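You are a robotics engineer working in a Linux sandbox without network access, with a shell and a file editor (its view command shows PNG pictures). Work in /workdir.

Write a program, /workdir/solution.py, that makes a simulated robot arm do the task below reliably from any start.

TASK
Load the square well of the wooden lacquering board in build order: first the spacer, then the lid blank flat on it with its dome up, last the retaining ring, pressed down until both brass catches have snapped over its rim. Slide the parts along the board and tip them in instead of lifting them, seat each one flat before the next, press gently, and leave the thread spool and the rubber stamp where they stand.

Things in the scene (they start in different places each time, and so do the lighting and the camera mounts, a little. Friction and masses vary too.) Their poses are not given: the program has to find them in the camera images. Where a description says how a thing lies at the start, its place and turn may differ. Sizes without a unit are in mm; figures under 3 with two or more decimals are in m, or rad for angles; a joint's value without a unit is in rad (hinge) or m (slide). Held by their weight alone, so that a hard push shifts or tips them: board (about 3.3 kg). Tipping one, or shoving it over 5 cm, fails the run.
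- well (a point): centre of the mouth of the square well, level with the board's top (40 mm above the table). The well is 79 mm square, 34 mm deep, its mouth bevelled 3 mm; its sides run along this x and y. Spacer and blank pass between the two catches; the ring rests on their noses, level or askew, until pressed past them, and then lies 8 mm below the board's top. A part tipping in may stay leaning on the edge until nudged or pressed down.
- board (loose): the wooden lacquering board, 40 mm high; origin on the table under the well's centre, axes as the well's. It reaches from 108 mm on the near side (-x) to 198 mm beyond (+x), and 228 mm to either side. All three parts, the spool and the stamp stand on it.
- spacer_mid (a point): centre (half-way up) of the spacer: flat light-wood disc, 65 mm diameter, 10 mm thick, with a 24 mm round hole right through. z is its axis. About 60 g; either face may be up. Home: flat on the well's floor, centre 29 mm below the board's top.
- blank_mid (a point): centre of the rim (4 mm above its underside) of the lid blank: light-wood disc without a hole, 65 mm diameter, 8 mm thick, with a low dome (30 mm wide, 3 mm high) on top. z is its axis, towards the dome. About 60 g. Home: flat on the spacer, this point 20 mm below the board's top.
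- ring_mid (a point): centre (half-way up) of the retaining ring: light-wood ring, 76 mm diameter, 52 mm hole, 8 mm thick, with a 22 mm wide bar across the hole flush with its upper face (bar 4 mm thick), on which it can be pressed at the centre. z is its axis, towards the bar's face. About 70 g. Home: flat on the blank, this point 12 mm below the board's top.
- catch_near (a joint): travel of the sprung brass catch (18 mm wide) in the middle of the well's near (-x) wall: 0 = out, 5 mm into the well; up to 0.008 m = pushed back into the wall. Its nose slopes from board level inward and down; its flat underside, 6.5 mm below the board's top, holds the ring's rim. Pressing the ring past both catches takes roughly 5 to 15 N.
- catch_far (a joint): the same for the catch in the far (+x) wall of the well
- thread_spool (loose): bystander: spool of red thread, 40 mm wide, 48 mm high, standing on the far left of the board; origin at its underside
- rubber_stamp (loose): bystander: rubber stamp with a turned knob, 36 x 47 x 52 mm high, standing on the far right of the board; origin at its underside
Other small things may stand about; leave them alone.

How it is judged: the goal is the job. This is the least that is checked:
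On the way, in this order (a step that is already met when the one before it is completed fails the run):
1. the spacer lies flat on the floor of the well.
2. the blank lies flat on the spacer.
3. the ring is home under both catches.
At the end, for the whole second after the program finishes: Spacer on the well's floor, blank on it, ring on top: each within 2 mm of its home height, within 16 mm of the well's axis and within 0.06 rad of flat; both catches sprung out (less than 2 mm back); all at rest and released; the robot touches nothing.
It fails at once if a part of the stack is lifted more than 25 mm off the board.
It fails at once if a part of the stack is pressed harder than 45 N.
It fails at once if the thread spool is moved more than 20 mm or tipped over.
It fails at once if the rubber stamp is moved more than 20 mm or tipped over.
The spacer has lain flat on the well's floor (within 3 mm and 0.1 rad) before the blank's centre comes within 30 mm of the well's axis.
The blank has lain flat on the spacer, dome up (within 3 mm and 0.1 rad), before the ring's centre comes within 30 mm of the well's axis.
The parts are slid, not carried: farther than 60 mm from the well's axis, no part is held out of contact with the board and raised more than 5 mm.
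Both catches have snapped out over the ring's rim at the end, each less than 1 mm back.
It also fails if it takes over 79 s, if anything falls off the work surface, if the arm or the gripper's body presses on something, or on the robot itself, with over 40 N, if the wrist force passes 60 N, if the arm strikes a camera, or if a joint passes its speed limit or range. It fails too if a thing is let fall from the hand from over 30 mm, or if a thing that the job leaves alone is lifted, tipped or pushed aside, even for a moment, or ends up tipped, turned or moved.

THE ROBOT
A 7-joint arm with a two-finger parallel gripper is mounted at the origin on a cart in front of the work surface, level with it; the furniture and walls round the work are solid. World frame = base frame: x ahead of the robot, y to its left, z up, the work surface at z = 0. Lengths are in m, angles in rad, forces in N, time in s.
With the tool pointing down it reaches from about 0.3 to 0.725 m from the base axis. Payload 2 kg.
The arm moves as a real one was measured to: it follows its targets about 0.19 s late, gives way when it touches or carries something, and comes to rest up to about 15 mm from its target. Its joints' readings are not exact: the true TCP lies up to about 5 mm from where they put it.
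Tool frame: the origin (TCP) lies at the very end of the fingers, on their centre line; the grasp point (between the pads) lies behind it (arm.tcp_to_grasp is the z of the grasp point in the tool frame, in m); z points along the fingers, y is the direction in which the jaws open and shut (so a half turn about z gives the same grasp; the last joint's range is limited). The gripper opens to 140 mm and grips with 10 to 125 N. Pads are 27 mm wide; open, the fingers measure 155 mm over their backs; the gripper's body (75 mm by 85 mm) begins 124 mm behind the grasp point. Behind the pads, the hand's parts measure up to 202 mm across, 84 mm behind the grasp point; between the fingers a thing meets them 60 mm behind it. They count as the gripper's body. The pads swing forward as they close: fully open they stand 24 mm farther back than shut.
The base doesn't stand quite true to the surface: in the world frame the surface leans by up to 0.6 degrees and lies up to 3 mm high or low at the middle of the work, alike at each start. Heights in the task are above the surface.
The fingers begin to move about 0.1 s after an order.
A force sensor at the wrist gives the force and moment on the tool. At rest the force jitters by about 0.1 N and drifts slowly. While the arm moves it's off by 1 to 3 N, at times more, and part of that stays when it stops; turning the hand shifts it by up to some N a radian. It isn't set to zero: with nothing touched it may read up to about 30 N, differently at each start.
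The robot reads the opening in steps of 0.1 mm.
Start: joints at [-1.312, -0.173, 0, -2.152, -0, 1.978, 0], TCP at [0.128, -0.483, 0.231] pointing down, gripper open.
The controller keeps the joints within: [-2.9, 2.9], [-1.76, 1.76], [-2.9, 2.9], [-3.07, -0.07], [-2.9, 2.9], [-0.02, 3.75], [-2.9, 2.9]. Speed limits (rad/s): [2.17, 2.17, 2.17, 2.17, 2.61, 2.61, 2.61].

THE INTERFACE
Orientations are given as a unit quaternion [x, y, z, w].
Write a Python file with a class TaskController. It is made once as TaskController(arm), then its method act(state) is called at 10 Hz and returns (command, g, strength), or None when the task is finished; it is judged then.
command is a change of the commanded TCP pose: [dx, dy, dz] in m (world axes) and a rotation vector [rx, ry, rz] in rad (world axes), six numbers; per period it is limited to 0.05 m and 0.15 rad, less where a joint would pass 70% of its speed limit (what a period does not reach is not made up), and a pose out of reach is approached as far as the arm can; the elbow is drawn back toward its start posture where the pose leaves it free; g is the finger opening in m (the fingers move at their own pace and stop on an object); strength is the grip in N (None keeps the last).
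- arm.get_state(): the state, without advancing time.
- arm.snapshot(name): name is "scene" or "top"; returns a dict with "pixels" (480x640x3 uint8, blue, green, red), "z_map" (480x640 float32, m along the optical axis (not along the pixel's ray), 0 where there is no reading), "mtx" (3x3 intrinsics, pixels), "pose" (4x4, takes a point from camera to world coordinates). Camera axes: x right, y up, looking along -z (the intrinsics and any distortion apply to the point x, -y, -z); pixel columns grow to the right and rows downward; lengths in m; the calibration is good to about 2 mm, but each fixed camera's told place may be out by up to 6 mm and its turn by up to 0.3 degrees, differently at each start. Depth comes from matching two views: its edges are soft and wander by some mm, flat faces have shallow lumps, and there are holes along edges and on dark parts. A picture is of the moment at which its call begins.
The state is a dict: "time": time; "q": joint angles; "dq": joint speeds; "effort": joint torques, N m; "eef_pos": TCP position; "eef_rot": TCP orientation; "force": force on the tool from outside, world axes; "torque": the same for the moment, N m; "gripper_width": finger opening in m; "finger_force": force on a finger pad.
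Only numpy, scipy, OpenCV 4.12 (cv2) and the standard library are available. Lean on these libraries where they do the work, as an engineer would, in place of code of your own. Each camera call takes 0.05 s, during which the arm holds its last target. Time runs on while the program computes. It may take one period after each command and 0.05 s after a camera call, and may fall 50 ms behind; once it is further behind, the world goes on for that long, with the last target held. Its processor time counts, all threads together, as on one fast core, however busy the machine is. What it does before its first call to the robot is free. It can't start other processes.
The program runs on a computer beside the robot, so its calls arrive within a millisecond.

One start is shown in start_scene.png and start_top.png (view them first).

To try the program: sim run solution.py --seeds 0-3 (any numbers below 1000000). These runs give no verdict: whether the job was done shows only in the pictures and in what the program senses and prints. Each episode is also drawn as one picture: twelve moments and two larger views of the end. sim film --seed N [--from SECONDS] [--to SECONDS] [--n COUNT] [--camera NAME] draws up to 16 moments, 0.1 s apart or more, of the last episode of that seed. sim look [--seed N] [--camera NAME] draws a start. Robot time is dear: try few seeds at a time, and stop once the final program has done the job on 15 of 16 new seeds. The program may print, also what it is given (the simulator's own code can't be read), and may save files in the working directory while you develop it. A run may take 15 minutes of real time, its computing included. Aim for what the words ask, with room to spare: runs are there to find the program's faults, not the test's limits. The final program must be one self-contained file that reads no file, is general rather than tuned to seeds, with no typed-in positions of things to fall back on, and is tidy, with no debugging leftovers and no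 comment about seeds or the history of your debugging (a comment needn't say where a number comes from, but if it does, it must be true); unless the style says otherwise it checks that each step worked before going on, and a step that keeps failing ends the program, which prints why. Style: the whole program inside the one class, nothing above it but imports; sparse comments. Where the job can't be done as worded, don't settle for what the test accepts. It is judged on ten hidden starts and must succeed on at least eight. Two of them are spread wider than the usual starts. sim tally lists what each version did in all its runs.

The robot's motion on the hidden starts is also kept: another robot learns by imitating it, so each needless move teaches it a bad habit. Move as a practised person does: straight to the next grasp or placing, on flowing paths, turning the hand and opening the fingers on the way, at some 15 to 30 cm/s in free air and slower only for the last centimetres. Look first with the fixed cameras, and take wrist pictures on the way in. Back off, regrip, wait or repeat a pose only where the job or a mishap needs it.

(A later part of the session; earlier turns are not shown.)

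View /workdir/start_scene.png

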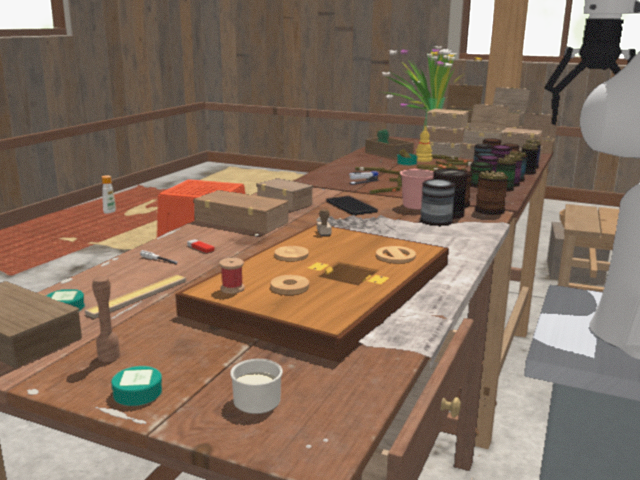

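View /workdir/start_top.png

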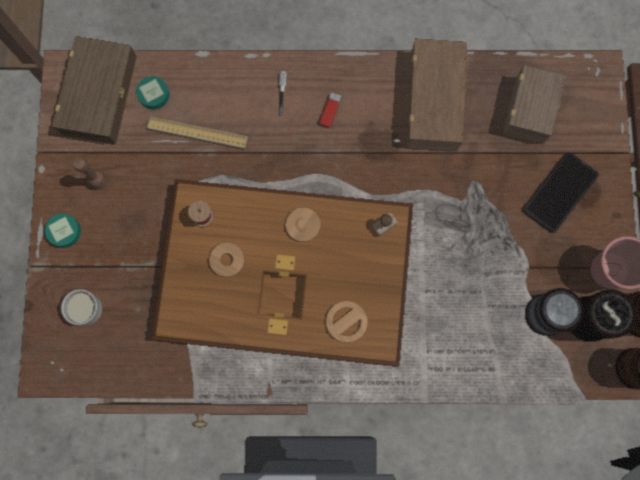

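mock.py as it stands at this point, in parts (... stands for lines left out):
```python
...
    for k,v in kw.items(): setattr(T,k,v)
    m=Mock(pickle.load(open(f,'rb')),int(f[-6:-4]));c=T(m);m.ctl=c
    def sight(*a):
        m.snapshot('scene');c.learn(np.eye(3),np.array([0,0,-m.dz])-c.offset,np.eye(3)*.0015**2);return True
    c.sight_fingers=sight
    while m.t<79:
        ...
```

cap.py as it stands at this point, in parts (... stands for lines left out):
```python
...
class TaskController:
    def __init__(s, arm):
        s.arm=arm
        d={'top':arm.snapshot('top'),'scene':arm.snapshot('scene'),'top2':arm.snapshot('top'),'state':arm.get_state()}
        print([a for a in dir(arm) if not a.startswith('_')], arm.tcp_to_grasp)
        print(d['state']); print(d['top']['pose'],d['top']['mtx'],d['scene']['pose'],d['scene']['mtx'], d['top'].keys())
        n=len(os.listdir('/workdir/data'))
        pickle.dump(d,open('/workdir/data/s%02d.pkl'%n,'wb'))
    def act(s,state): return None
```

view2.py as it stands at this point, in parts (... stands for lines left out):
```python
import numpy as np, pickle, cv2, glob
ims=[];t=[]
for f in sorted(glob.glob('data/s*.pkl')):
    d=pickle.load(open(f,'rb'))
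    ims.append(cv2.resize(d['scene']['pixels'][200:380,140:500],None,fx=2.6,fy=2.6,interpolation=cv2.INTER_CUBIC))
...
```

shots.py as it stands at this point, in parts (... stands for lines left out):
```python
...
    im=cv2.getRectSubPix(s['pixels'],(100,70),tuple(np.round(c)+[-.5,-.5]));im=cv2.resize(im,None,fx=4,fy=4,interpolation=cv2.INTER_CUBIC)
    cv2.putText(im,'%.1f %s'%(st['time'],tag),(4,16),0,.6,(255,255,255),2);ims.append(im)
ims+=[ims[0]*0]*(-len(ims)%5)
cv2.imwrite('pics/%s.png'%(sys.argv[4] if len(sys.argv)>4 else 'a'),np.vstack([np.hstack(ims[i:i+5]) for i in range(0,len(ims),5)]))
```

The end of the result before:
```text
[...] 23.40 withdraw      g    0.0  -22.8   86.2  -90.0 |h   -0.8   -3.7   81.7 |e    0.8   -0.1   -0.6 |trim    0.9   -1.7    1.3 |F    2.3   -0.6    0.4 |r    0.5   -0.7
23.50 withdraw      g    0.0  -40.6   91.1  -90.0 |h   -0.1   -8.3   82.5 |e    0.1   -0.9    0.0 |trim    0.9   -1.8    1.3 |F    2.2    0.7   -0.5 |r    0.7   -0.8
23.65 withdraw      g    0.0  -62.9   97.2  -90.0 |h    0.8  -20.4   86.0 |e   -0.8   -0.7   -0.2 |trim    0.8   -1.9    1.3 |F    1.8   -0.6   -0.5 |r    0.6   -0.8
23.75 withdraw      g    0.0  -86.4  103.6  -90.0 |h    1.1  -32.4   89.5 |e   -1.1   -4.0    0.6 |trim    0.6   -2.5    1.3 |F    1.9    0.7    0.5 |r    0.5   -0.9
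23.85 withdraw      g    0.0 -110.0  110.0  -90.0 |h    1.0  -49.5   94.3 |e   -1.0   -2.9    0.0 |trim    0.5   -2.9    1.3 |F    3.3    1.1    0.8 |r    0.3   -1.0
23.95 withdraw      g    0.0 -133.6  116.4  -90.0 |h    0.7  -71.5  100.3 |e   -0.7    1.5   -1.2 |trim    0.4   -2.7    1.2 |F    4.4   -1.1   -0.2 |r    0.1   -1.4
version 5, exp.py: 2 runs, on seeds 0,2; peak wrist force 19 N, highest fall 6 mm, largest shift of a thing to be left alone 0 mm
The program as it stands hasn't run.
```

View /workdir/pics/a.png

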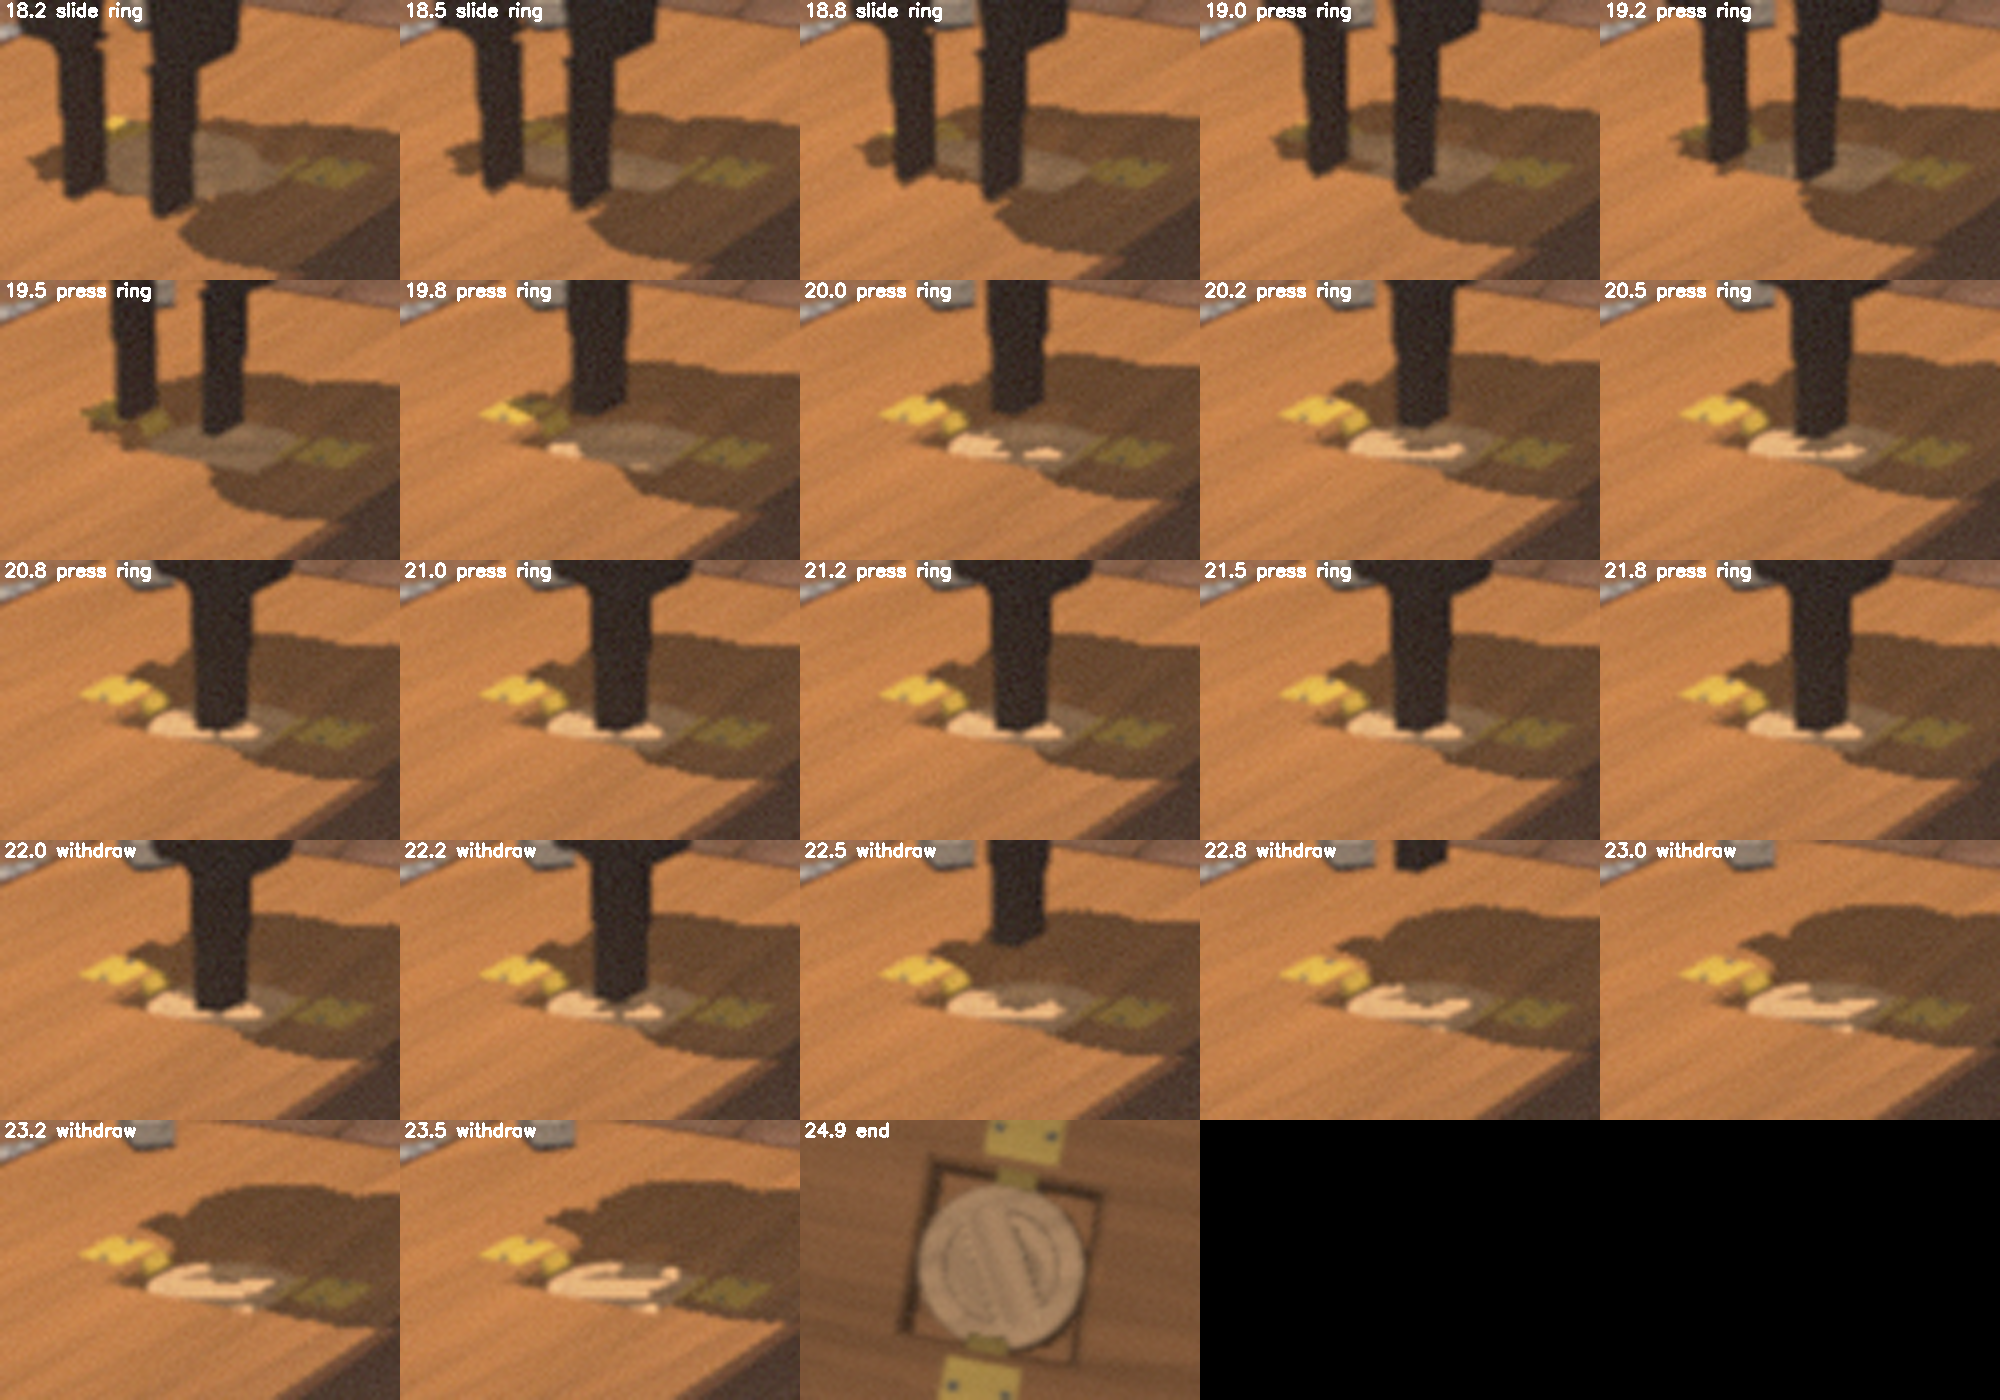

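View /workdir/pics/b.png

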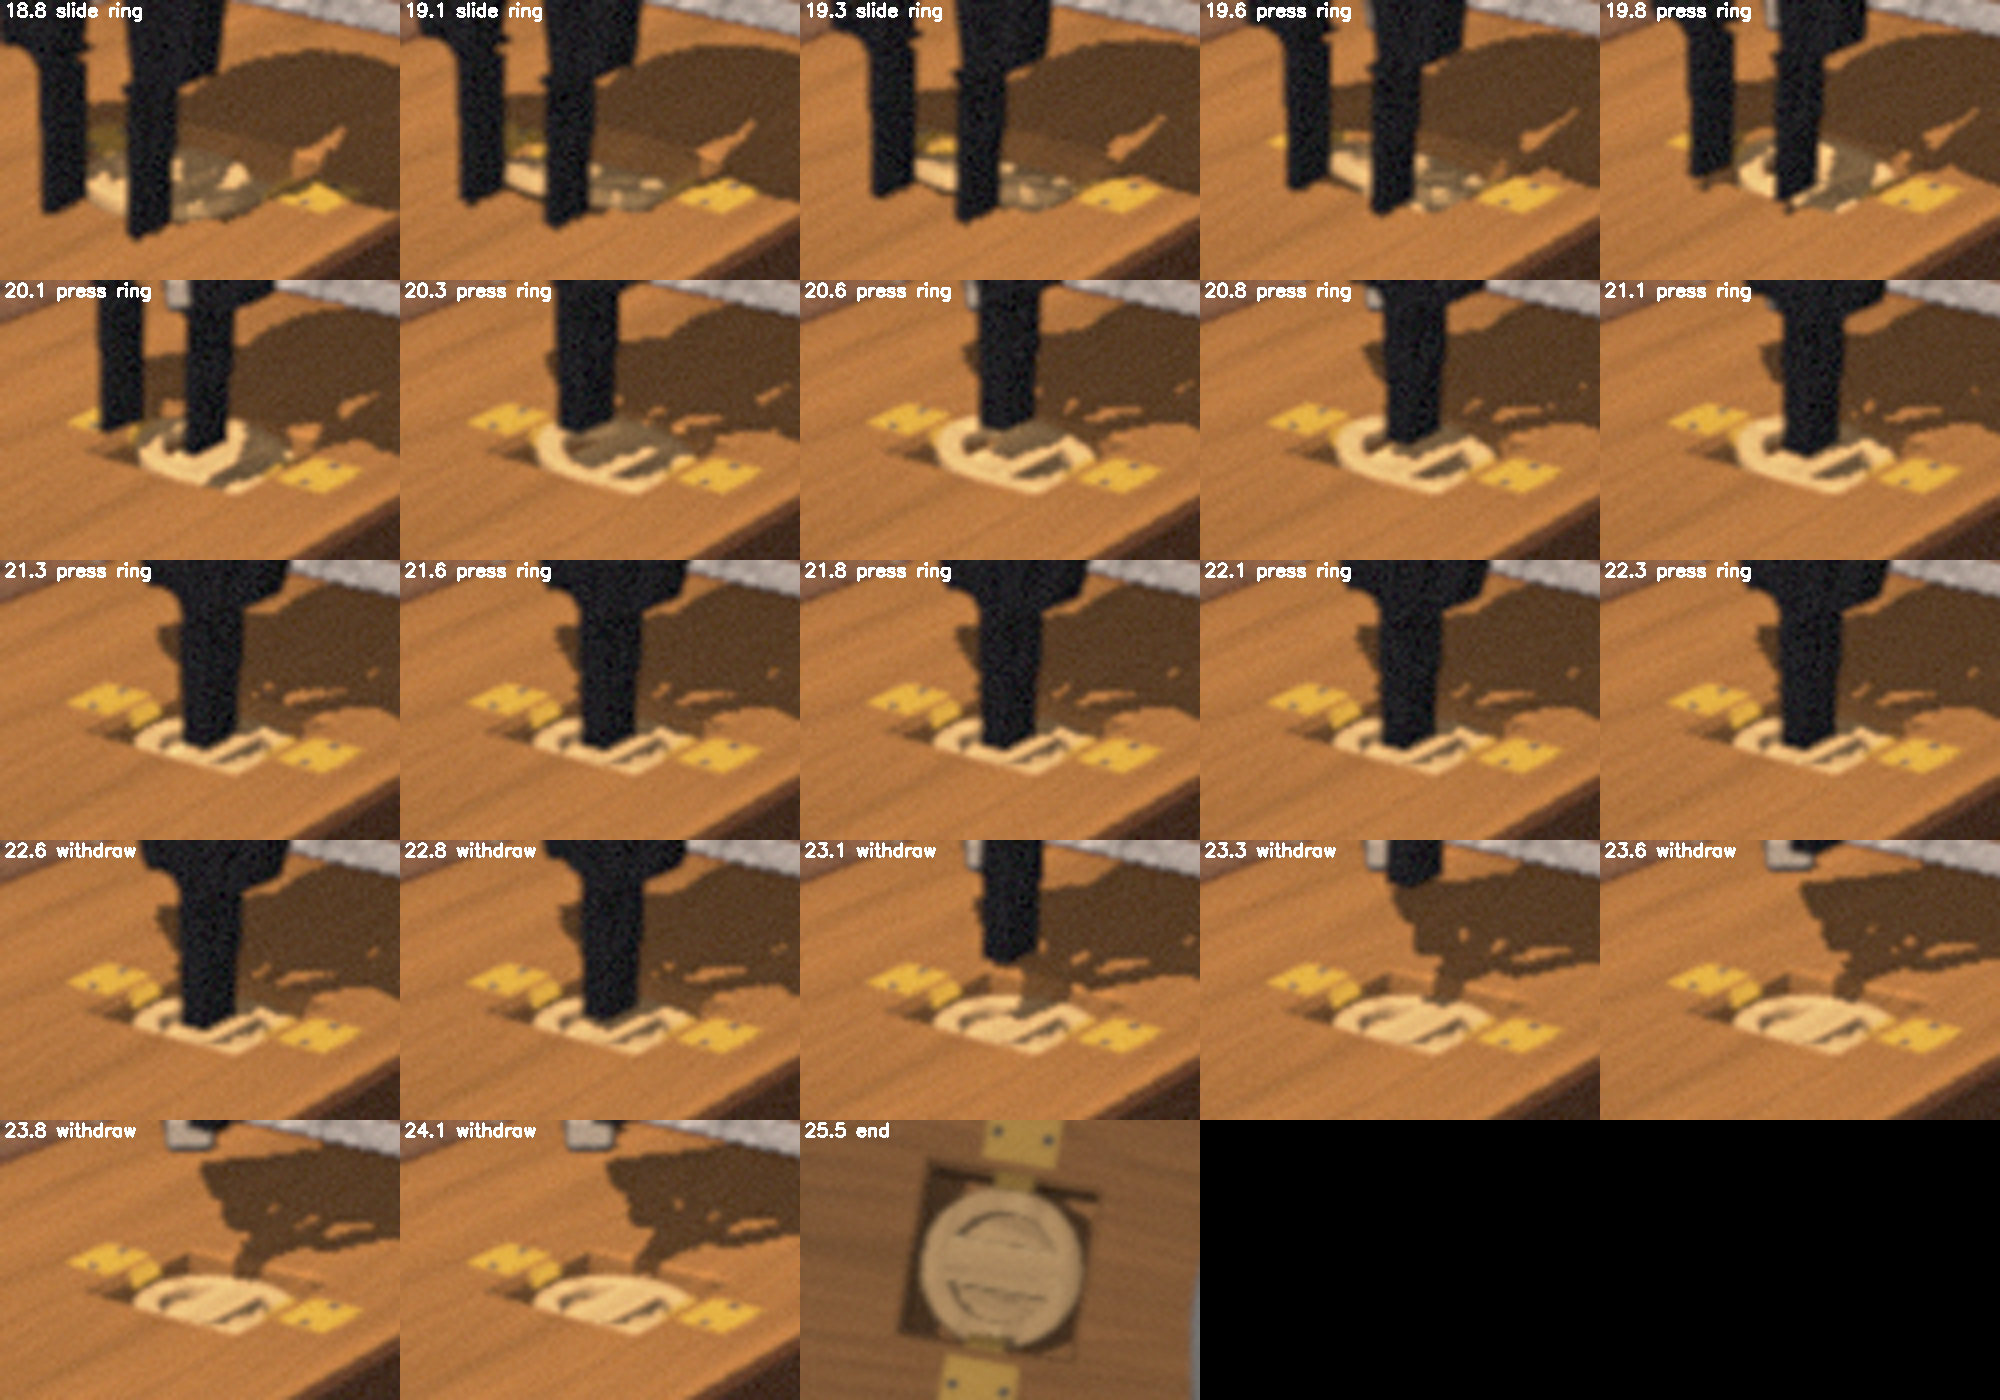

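```bash
cd /workdir; python3 - <<'E'
s=open('solution.py').read()
def rep(a,b):
    global s
    assert s.count(a)==1,a
    s=s.replace(a,b)
rep('''    class Failed(Exception):
        pass
''','''    class Failed(Exception):
        """The job cannot go on."""

    class Mishap(Exception):
        """A step went wrong and is worth another try."""
''')
a=s.index('    def job(');b=s.index('    # ---- Planning')
s=s[:a]+'''    def job(self):
        try:
            self.survey(list(self.PARTS))
            self.start_servo()
            lookout = self.goal
            routes = self.plan_routes()
            for name in self.PARTS:
                for attempt in range(1, self.ATTEMPTS + 1):
                    try:
                        yield from self.load(name, routes[name])
                        break
                    except self.Mishap as mishap:
                        print(f"The {name}, attempt {attempt}: {mishap}.")
                        yield from self.withdraw(lookout)
                        if attempt == self.ATTEMPTS or self.state["time"] > self.LAST_RETRY:
                            raise self.Failed(f"the {name} could not be seated")
                        self.survey(list(self.loose))
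                        routes = self.plan_routes()
            yield from self.withdraw()
            print("Spacer, blank and ring are seated.")
        except self.Failed as failure:
            print(f"Stopped: {failure}.")

    def load(self, name, route):
        yield from self.land(route[0])
        yield from self.slide(name, route)
        yield from self.press(name)
        del self.loose[name]

    def land(self, spot):
        """Fly to spot behind a part, sight the fingertips on the way down and feel for the board."""
        self.doubt += np.eye(3) * 0.001 ** 2
        self.sightings = 0
        above = spot + [0, 0, 0.004 + 1.5 * np.sqrt(self.doubt[2, 2]), 0]
        for goal in self.pace(self.flight(above), 0.28, end=0.025):
            tip = self.fingertip()
            if tip[2] > -0.005:
                self.opening = self.FORK
            if not self.sightings and tip[2] < 0.045 and np.linalg.norm(tip[:2] - spot[:2]) < 0.02:
                self.sight_fingers()
            if self.bumped(10):
                raise self.Mishap("the hand met something on its way")
            yield self.servo(goal)
        zero = np.median(self.forces[-3:], 0)[2]
        while self.state["force"][2] - zero < 3:
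            if self.fingertip()[2] < -0.012:
                raise self.Mishap("the fingers did not find the board")
            if not self.sightings:
                self.sight_fingers()
            yield self.servo(self.goal - [0, 0, 0.002, 0], feeling=True)
        height = self.fingertip()[2]
        print("touch", height * 1e3, np.sqrt(self.doubt[2, 2]) * 1e3)
        if abs(height) > 0.002 + 2.5 * np.sqrt(self.doubt[2, 2]):
            raise self.Mishap("the fingers came down on something other than the board")
        self.learn(np.array([[0.0, 0.0, 1.0]]), np.array([-height]), np.array([[0.0002 ** 2]]))
        self.rest_on_contact()

    def slide(self, name, route):
        """Push the part along its route and over the edge; shutting fingers give a disc the last nudge."""
        ring = name == "ring"
        route = route + [0, 0, self.SKIM, 0]
        speed = np.clip(1.5 * np.linalg.norm(self.cradled(name, route), axis=1) - 0.01, 0.06, 0.16)
        speed[:8] = 0.07
        for i, goal in enumerate(self.pace(route, speed, turn=0.9, end=0.0 if ring else 0.04)):
            left = np.linalg.norm(self.cradled(name, goal))
            if i > 4 and self.bumped(6.5):
                if left > 0.01:
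                    raise self.Mishap("it stuck on the way")
                return
            if left < 0.02 and not ring:
                self.opening = 0.0
            elif left > 0.04 and i % 3 == 2 and self.sightings < 2:
                self.sight_fingers(name)
            yield self.servo(goal)

    def press(self, name):
        """Press on the middle of the part in the well and check that it lies at its home height."""
        ring = name == "ring"
        home = self.PARTS[name][2] + self.SHUT_REACH
        light, firm = (15, 26) if ring else (3, 10)
        start = self.goal
        end = np.array([0, 0, 0.007 if ring else home + 0.006, start[3]])
        if ring:
            corners = [start, start * [1.35, 1.35, 1, 1] + [0, 0, 0.022, 0], end + [0, 0, 0.014, 0], end]
        else:
            corners = [start, start * [0.1, 0.1, 1, 1], end * [1, 1, 0, 1], end]
        zero = np.median(self.forces, 0)[2]
        for i, goal in enumerate(self.pace(self.bezier(np.array(corners), 40), 0.1, end=0.025)):
            if i > 2 and self.bumped(6.5):
                if np.linalg.norm(self.fingertip()[:2]) > 0.012:
                    raise self.Mishap("it stands proud of the well")
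                break
            if self.fingertip()[2] > 0.008 or not ring:
                self.opening = 0.0
            yield self.servo(goal)
        while True:
            force, proud = self.state["force"][2] - zero, self.fingertip()[2] - home
            if force > (light if proud < self.SEATED else firm) or proud < -0.004 or self.goal[2] < home - 0.07:
                break
            yield self.servo(self.goal - [0, 0, 0.004 if ring else 0.002, 0], feeling=True)
        self.rest_on_contact()
        print(name, "proud", proud * 1e3, force)
        if not -0.003 < proud < self.SEATED:
            raise self.Mishap(f"the fingers stopped {proud * 1000:+.0f} mm from its home height")

    def withdraw(self, lookout=None):
        """Lift the hand clear and, if a lookout is given, take it there, out of the cameras' way."""
        if lookout is None:
            path = np.linspace(self.goal, self.goal * [1, 1, 0, 1] + [0, 0, 0.08, 0], 30)
        else:
            path = self.flight(lookout, lift=0.04)
        for goal in self.pace(path, 0.28):
            yield self.servo(goal)
        for _ in range(2):
            yield self.servo(self.goal)

'''+s[b:]
rep("    STANDOFF = 0.014\n","    STANDOFF = 0.014\n    SHUT_REACH = 0.0007\n    SEATED = 0.002\n    ATTEMPTS = 4\n    LAST_RETRY = 62.0\n")
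rep('''    def plan_routes(self, names):''','''    def plan_routes(self):''')
rep('''        routes = [self.plan_route(''','''        names = list(self.loose)
        routes = [self.plan_route(''')
rep('''return [route + [0, 0, 0, k * np.pi] for route, (k, _) in zip(routes, choice)]''','''return {name: route + [0, 0, 0, k * np.pi] for name, route, (k, _) in zip(names, routes, choice)}''')
rep('''        facing = self.unit(poses[..., 3])
        facing = facing * self.facing[name]
        return poses[..., :2] + self.setback(name) * facing''','''        """Centre of the part between the fingertips, for each hand pose."""
        return poses[..., :2] + self.setback(name) * self.facing[name] * self.unit(poses[..., 3])''')
rep('''        curves = []
''','''        if np.abs(start).max() < self.MOUTH + 0.015:
            # Already at or in the mouth: push it straight in from the side it is nearest.
            inward = np.round(np.arctan2(-start[1], -start[0]) / (np.pi / 2)) * np.pi / 2
            behind = self.setback(name) + np.linspace(np.abs(start).max() + 0.02, 0, 30)
            return np.column_stack([np.outer(-behind, self.unit(inward)), np.zeros(30), np.full(30, inward)])
        curves = []
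''')
rep("def flight(self, end):","def flight(self, end, lift=0.008):")
rep("max(start[2], 0.008)","max(start[2], lift)")
rep("np.r_[arrive[:2], top, arrive[3]]","np.r_[arrive[:2], max(top, arrive[2]), arrive[3]]")
rep('''        path = np.vstack([np.linspace(start, leave, 10), arc, np.linspace(arrive, end, 6)])
        return path''','''        return np.vstack([np.linspace(start, leave, 10), arc, np.linspace(arrive, end, 6)])''')
rep('''        self.opening = self.FORK
        across''','''        self.opening = self.FORK
        self.forces = [self.state["force"]] * 8
        across''')
rep('''    def fingertip(self''','''    def bumped(self, limit):
        """Whether the wrist force has just jumped by limit; if so the hand stops where it is, clear of the load."""
        jump = self.state["force"] - np.median(self.forces[:5], 0)
        if np.linalg.norm(jump) < limit:
            return False
        print("bump", jump)
        self.hold(np.r_[self.fingertip() + 0.002 * (jump @ self.board[:3, :3]) / np.linalg.norm(jump), self.goal[3]])
        return True

    def fingertip(self''')
rep('''        self.goal = goal
        self.used''','''        self.goal = goal
        self.forces = self.forces[1:] + [self.state["force"]]
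        self.used''')
rep('''        self.used_offset[2] = self.offset[2]
''','''        self.used_offset[2] = self.offset[2]
        self.forces = self.forces[:1] * 8
''')
a=s.index('    def survey(');b=s.index('    def cloud')
s=s[:a]+'''    def survey(self, names):
        """Find the board, the named parts and the obstacles from above, and relate the side camera to them."""
        top, side = self.arm.snapshot("top"), self.arm.snapshot("scene")
        points = self.cloud(top)
        self.board = self.find_board(top, points)
        to_board = np.linalg.inv(self.board)
        self.board[2, 3] = self.BOARD_HEIGHT
        self.top_camera = top["mtx"], to_board @ top["pose"]
        image = top["pixels"].astype(np.float32)
        self.loose = self.find_parts(image, names)
        self.map_obstacles(image, self.apply(to_board, points))
        if self.side_correction is None:
            self.side_correction = self.align((side["mtx"], to_board @ side["pose"]), side["pixels"].astype(np.float32))
        self.side_camera = side["mtx"], to_board @ side["pose"] @ self.side_correction

'''+s[b:]
rep("        self.steps = self.job()","        self.side_correction = None\n        self.steps = self.job()")
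rep('''        def corrected(p):
            return mtx, pose @ self.pose(p[:3] * 0.005, p[3:] * 0.006)
''','''        def correction(p):
            return self.pose(p[:3] * 0.005, p[3:] * 0.006)
''')
rep("self.project(corrected(p), np.array(known))","self.project((mtx, pose @ correction(p)), np.array(known))")
rep("return corrected(fit.x)","return correction(fit.x)")
rep('"""Correct the side camera\'s pose so that it sees the parts where the top camera does."""','"""The correction to the side camera\'s pose with which it sees the parts where the top camera does."""')
rep("    def find_parts(self, image):\n",'''    def find_parts(self, image, names):
        """Centres of the parts; the one being loaded may also be part of the way into the well."""
''')
a=s.index('        parts = {}\n');b=s.index('    def map_obstacles')
s=s[:a]+'''        from_well = np.abs(xy).max(-1)
        parts = {}
        for name in names:
            score = scores[name] * (from_well > self.MOUTH)
            best = np.unravel_index(score.argmax(), score.shape)
            self.scores = getattr(self, "scores", []) + [score[best]]
            if score[best] > 0.55:
                centre = self.locate(self.top_camera, image, name, xy[best], 0.003)
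                parts[name] = xy[best] if centre is None else centre
            elif name == names[0]:
                radius = self.PARTS[name][0]
                score = mean(radius - 0.009, radius - 0.002) - 0.5 * mean(radius + 0.003, radius + 0.007)
                score = score * (from_well < self.MOUTH + 0.015) + 5 * from_well * (score > 0.6) * (from_well < self.MOUTH + 0.015)
                if score.max() < 0.5:
                    raise self.Failed(f"the {name} is not in view")
                parts[name] = xy[np.unravel_index(score.argmax(), score.shape)]
            else:
                raise self.Failed(f"the {name} is not in view")
        return parts

'''+s[b:]
rep('''        self.learn(rows, shift, noise)
''','''        self.learn(rows, shift, noise)
        self.sightings += 1
''')
open('solution.py','w').write(s)
s=open('dev.py').read()
rep('''    def withdraw(self):
        yield from super().withdraw()
        if self.PEEK:''','''    def withdraw(self, *a):
        yield from super().withdraw(*a)
        if self.PEEK and not a:''')
open('dev.py','w').write(s)
s=open('mock.py').read()
rep("m.snapshot('scene');","m.snapshot('scene');c.sightings+=1;")
open('mock.py','w').write(s)
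s=open('cap.py').read()
s=s.replace("        print(","        (lambda *a:0)(").replace("; print(",";(").replace("""        n=len(os.listdir('/workdir/data'))
        pickle.dump(d,open('/workdir/data/s%02d.pkl'%n,'wb'))""","""        for n in range(99):
            try: f=open('/workdir/data/s%02d.pkl'%n,'xb');break
            except FileExistsError: pass
        pickle.dump(d,f);f.close();print(n)""").replace("'top2':arm.snapshot('top'),","")
open('cap.py','w').write(s)
E
export OMP_NUM_THREADS=1 OPENBLAS_NUM_THREADS=1; python3 mock.py "PEEK=False"; sim run cap.py --seeds 8-39 | grep -v -e peaks -e printed | paste - - | awk '{print $2,$NF}' | tr '\n' ' '
cat > t7.py <<'E'
import pickle,numpy as np,cv2,time,sys,glob
from solution import TaskController as T
np.set_printoptions(precision=2,suppress=True,linewidth=200)
ims=[]
for f in sorted(glob.glob('data/s*.pkl')):
    d=pickle.load(open(f,'rb'))
    class A:
        def snapshot(s,n): return d[n]
        def get_state(s): return d['state']
    c=T(A());c.state=d['state'];t=time.process_time();c.survey(list(c.PARTS));al=getattr(c,'info',np.zeros(12));c.start_servo();R=c.plan_routes();t=time.process_time()-t
    inf=[]
    for i,n in enumerate(R): c.plan_route(n,list(R)[i+1:]);inf+=[np.array(list(getattr(c,'info',{}).values())[1:])*1e3]
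    print(f[5:8],'%.2f'%t,c.board[:2,3],'%4.0f'%np.degrees(np.arctan2(c.board[1,0],c.board[0,0])),np.array(getattr(c,'scores',[])),len(al),np.abs(al[:-6]).max().round(1),np.abs(al[-6:]).max().round(1),*[x.round() for x in inf])
    xy=c.grid(np.arange(.24,-.15,-.001),np.arange(.26,-.26,-.001));im=c.sample(d['top']['pixels'],c.project(c.top_camera,c.at_height(xy,.005)));im=cv2.convertScaleAbs(im,alpha=1.3)
    im[c.look_up(c.clearance,xy)==0,0]=255
    px=lambda p:np.round((np.array([.26,.24])-p[...,::-1])*1e3).astype(np.int32)
    for n,r in R.items():
        cv2.polylines(im,[px(c.cradled(n,r))],False,(255,255,255),1);cv2.putText(im,n[0],tuple(px(c.loose[n]).tolist()),0,.7,(0,0,255),2)
        for s in(-1,1):
            cv2.polylines(im,[px(r[:,:2]+s*.024*c.unit(r[:,3]+np.pi/2))],False,(0,255,0),1)
            cv2.line(im,*[tuple(px(r[0,:2]+s*.024*c.unit(r[0,3]+np.pi/2)+k*.0135*c.unit(r[0,3])).tolist()) for k in(-1,1)],(0,0,0),6)
    cv2.putText(im,f[5:8],(3,20),0,.7,(0,255,255),2);ims.append(cv2.resize(im,None,fx=.75,fy=.75,interpolation=cv2.INTER_AREA))
for k in (0,1): cv2.imwrite('pics/%s.png'%'ab'[k],np.vstack([np.hstack(ims[i:i+5]) for i in range(20*k,20*k+20,5)]))
E
python3 t7.py
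```

View /workdir/pics/a.png

View /workdir/pics/b.png

```text
t ex ey ez ezmax zmax latmax latrms jerk peak lim
PEEK=False [21.98  1.21  0.97  0.72  2.24  3.76  1.46  0.74  4.6  16.06  0.55] [24.5   1.39  1.22  0.87  2.37  4.05  2.11  0.98  4.89 17.6   0.64]
8: 11 9: 10 10: 9 11: 8 12: 13 13: 14 14: 12 15: 15 16: 18 17: 16 18: 17 19: 19 20: 20 21: 21 22: 22 23: 23 24: 24 25: 25 26: 26 27: 27 28: 29 29: 28 30: 30 31: 31 32: 33 33: 32 34: 34 35: 35 36: 38 37: 37 38: 36 39: 39 run run s00 0.20 [0.48 0.  ]   13 [0.93 0.99 1.  ] 12 0.7 0.7 [ 17.  92. 625.] [ 24.  46. 677.] [ 20. 100. 560.]
s01 0.19 [ 0.51 -0.02]  -12 [0.94 0.99 1.  ] 12 0.3 1.2 [ 45.  51. 558.] [ 15.  84. 680.] [ 20.  82. 632.]
s02 0.19 [ 0.48 -0.08]  -11 [0.95 0.98 1.  ] 12 0.5 1.3 [ 72.  71. 531.] [ 32. 106. 617.] [108.  15. 495.]
s03 0.18 [0.47 0.02]    2 [0.99 1.   1.  ] 12 0.5 0.7 [ 53.  18. 488.] [ 29. 106. 586.] [ 18. 107. 574.]
s04 0.18 [0.5  0.12]   -6 [1.   0.98 1.  ] 12 0.7 1.0 [ 27.  45. 670.] [ 19. 100. 649.] [ 18.  75. 560.]
s05 0.19 [ 0.52 -0.  ]   -3 [0.94 0.94 0.97] 12 0.9 0.8 [ 41. 127. 600.] [ 42.  62. 674.] [ 16.  80. 659.]
s06 0.19 [0.47 0.08]   12 [0.95 0.94 0.99] 12 0.4 1.4 [ 74.  62. 630.] [ 97.  29. 483.] [ 50.  49. 564.]
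s07 0.19 [0.46 0.1 ]   -8 [0.99 0.99 1.  ] 12 0.3 0.9 [102.  46. 514.] [ 63.  81. 470.] [ 17.  45. 630.]
s08 0.19 [ 0.55 -0.07]  -13 [0.99 1.   1.  ] 12 0.7 0.5 [ 14.  88. 688.] [ 16.  54. 715.] [ 58.  18. 664.]
s09 0.18 [ 0.54 -0.  ]   10 [0.93 0.88 0.98] 12 0.2 0.4 [ 62.  37. 600.] [105.  42. 704.] [105.  32. 526.]
s10 0.18 [0.48 0.04]   -1 [0.92 0.94 1.  ] 12 0.6 1.6 [ 93.  59. 483.] [ 75.  34. 568.] [ 85.  23. 688.]
s11 0.17 [0.51 0.09]    8 [0.97 0.98 1.  ] 12 0.4 0.8 [ 31.  38. 534.] [ 32.  24. 528.] [123.  64. 670.]
s12 0.18 [0.47 0.06]   14 [0.89 0.92 1.  ] 12 0.4 0.5 [ 27.  75. 620.] [ 91.  58. 473.] [ 22.  87. 616.]
s13 0.19 [0.47 0.  ]   -9 [0.96 0.97 1.  ] 12 0.4 0.7 [ 17.  62. 593.] [ 20.  34. 687.] [ 90.  39. 474.]
s14 0.18 [0.54 0.11]   -7 [0.95 0.93 1.  ] 12 0.5 1.1 [ 63.  84. 528.] [ 53.  23. 701.] [ 58.  42. 712.]
s15 0.19 [ 0.52 -0.02]  -13 [0.83 0.95 0.98] 12 0.4 1.3 [ 81.  16. 724.] [ 99.  28. 563.] [ 72.  39. 527.]
s16 0.19 [ 0.5  -0.02]   -4 [0.97 0.97 1.  ] 12 0.3 0.9 [ 45.  21. 513.] [ 86.  64. 656.] [ 73.  34. 544.]
s17 0.19 [ 0.46 -0.07]  -12 [0.75 0.89 0.92] 12 0.6 0.6 [ 44. 102. 607.] [ 97.  72. 484.] [ 23.  94. 550.]
s18 0.19 [ 0.5  -0.12]   -4 [0.68 0.79 0.87] 12 0.6 1.1 [ 22.  98. 610.] [ 57.  68. 619.] [100.  16. 716.]
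s19 0.19 [0.53 0.08]  -13 [0.83 0.8  0.83] 12 0.5 1.2 [ 60.  21. 719.] [ 39.  47. 683.] [102.  58. 512.]
Traceback (most recent call last):
  File "/workdir/t7.py", line 10, in <module>
    c=T(A());c.state=d['state'];t=time.process_time();c.survey(list(c.PARTS));al=getattr(c,'info',np.zeros(12));c.start_servo();R=c.plan_routes();t=time.process_time()-t
                                                      ~~~~~~~~^^^^^^^^^^^^^^^
  File "/workdir/solution.py", line 404, in survey
    self.loose = self.find_parts(image, names)
                 ~~~~~~~~~~~~~~~^^^^^^^^^^^^^^
  File "/workdir/solution.py", line 494, in find_parts
    raise self.Failed(f"the {name} is not in view")
solution.TaskController.Failed: the blank is not in view
```

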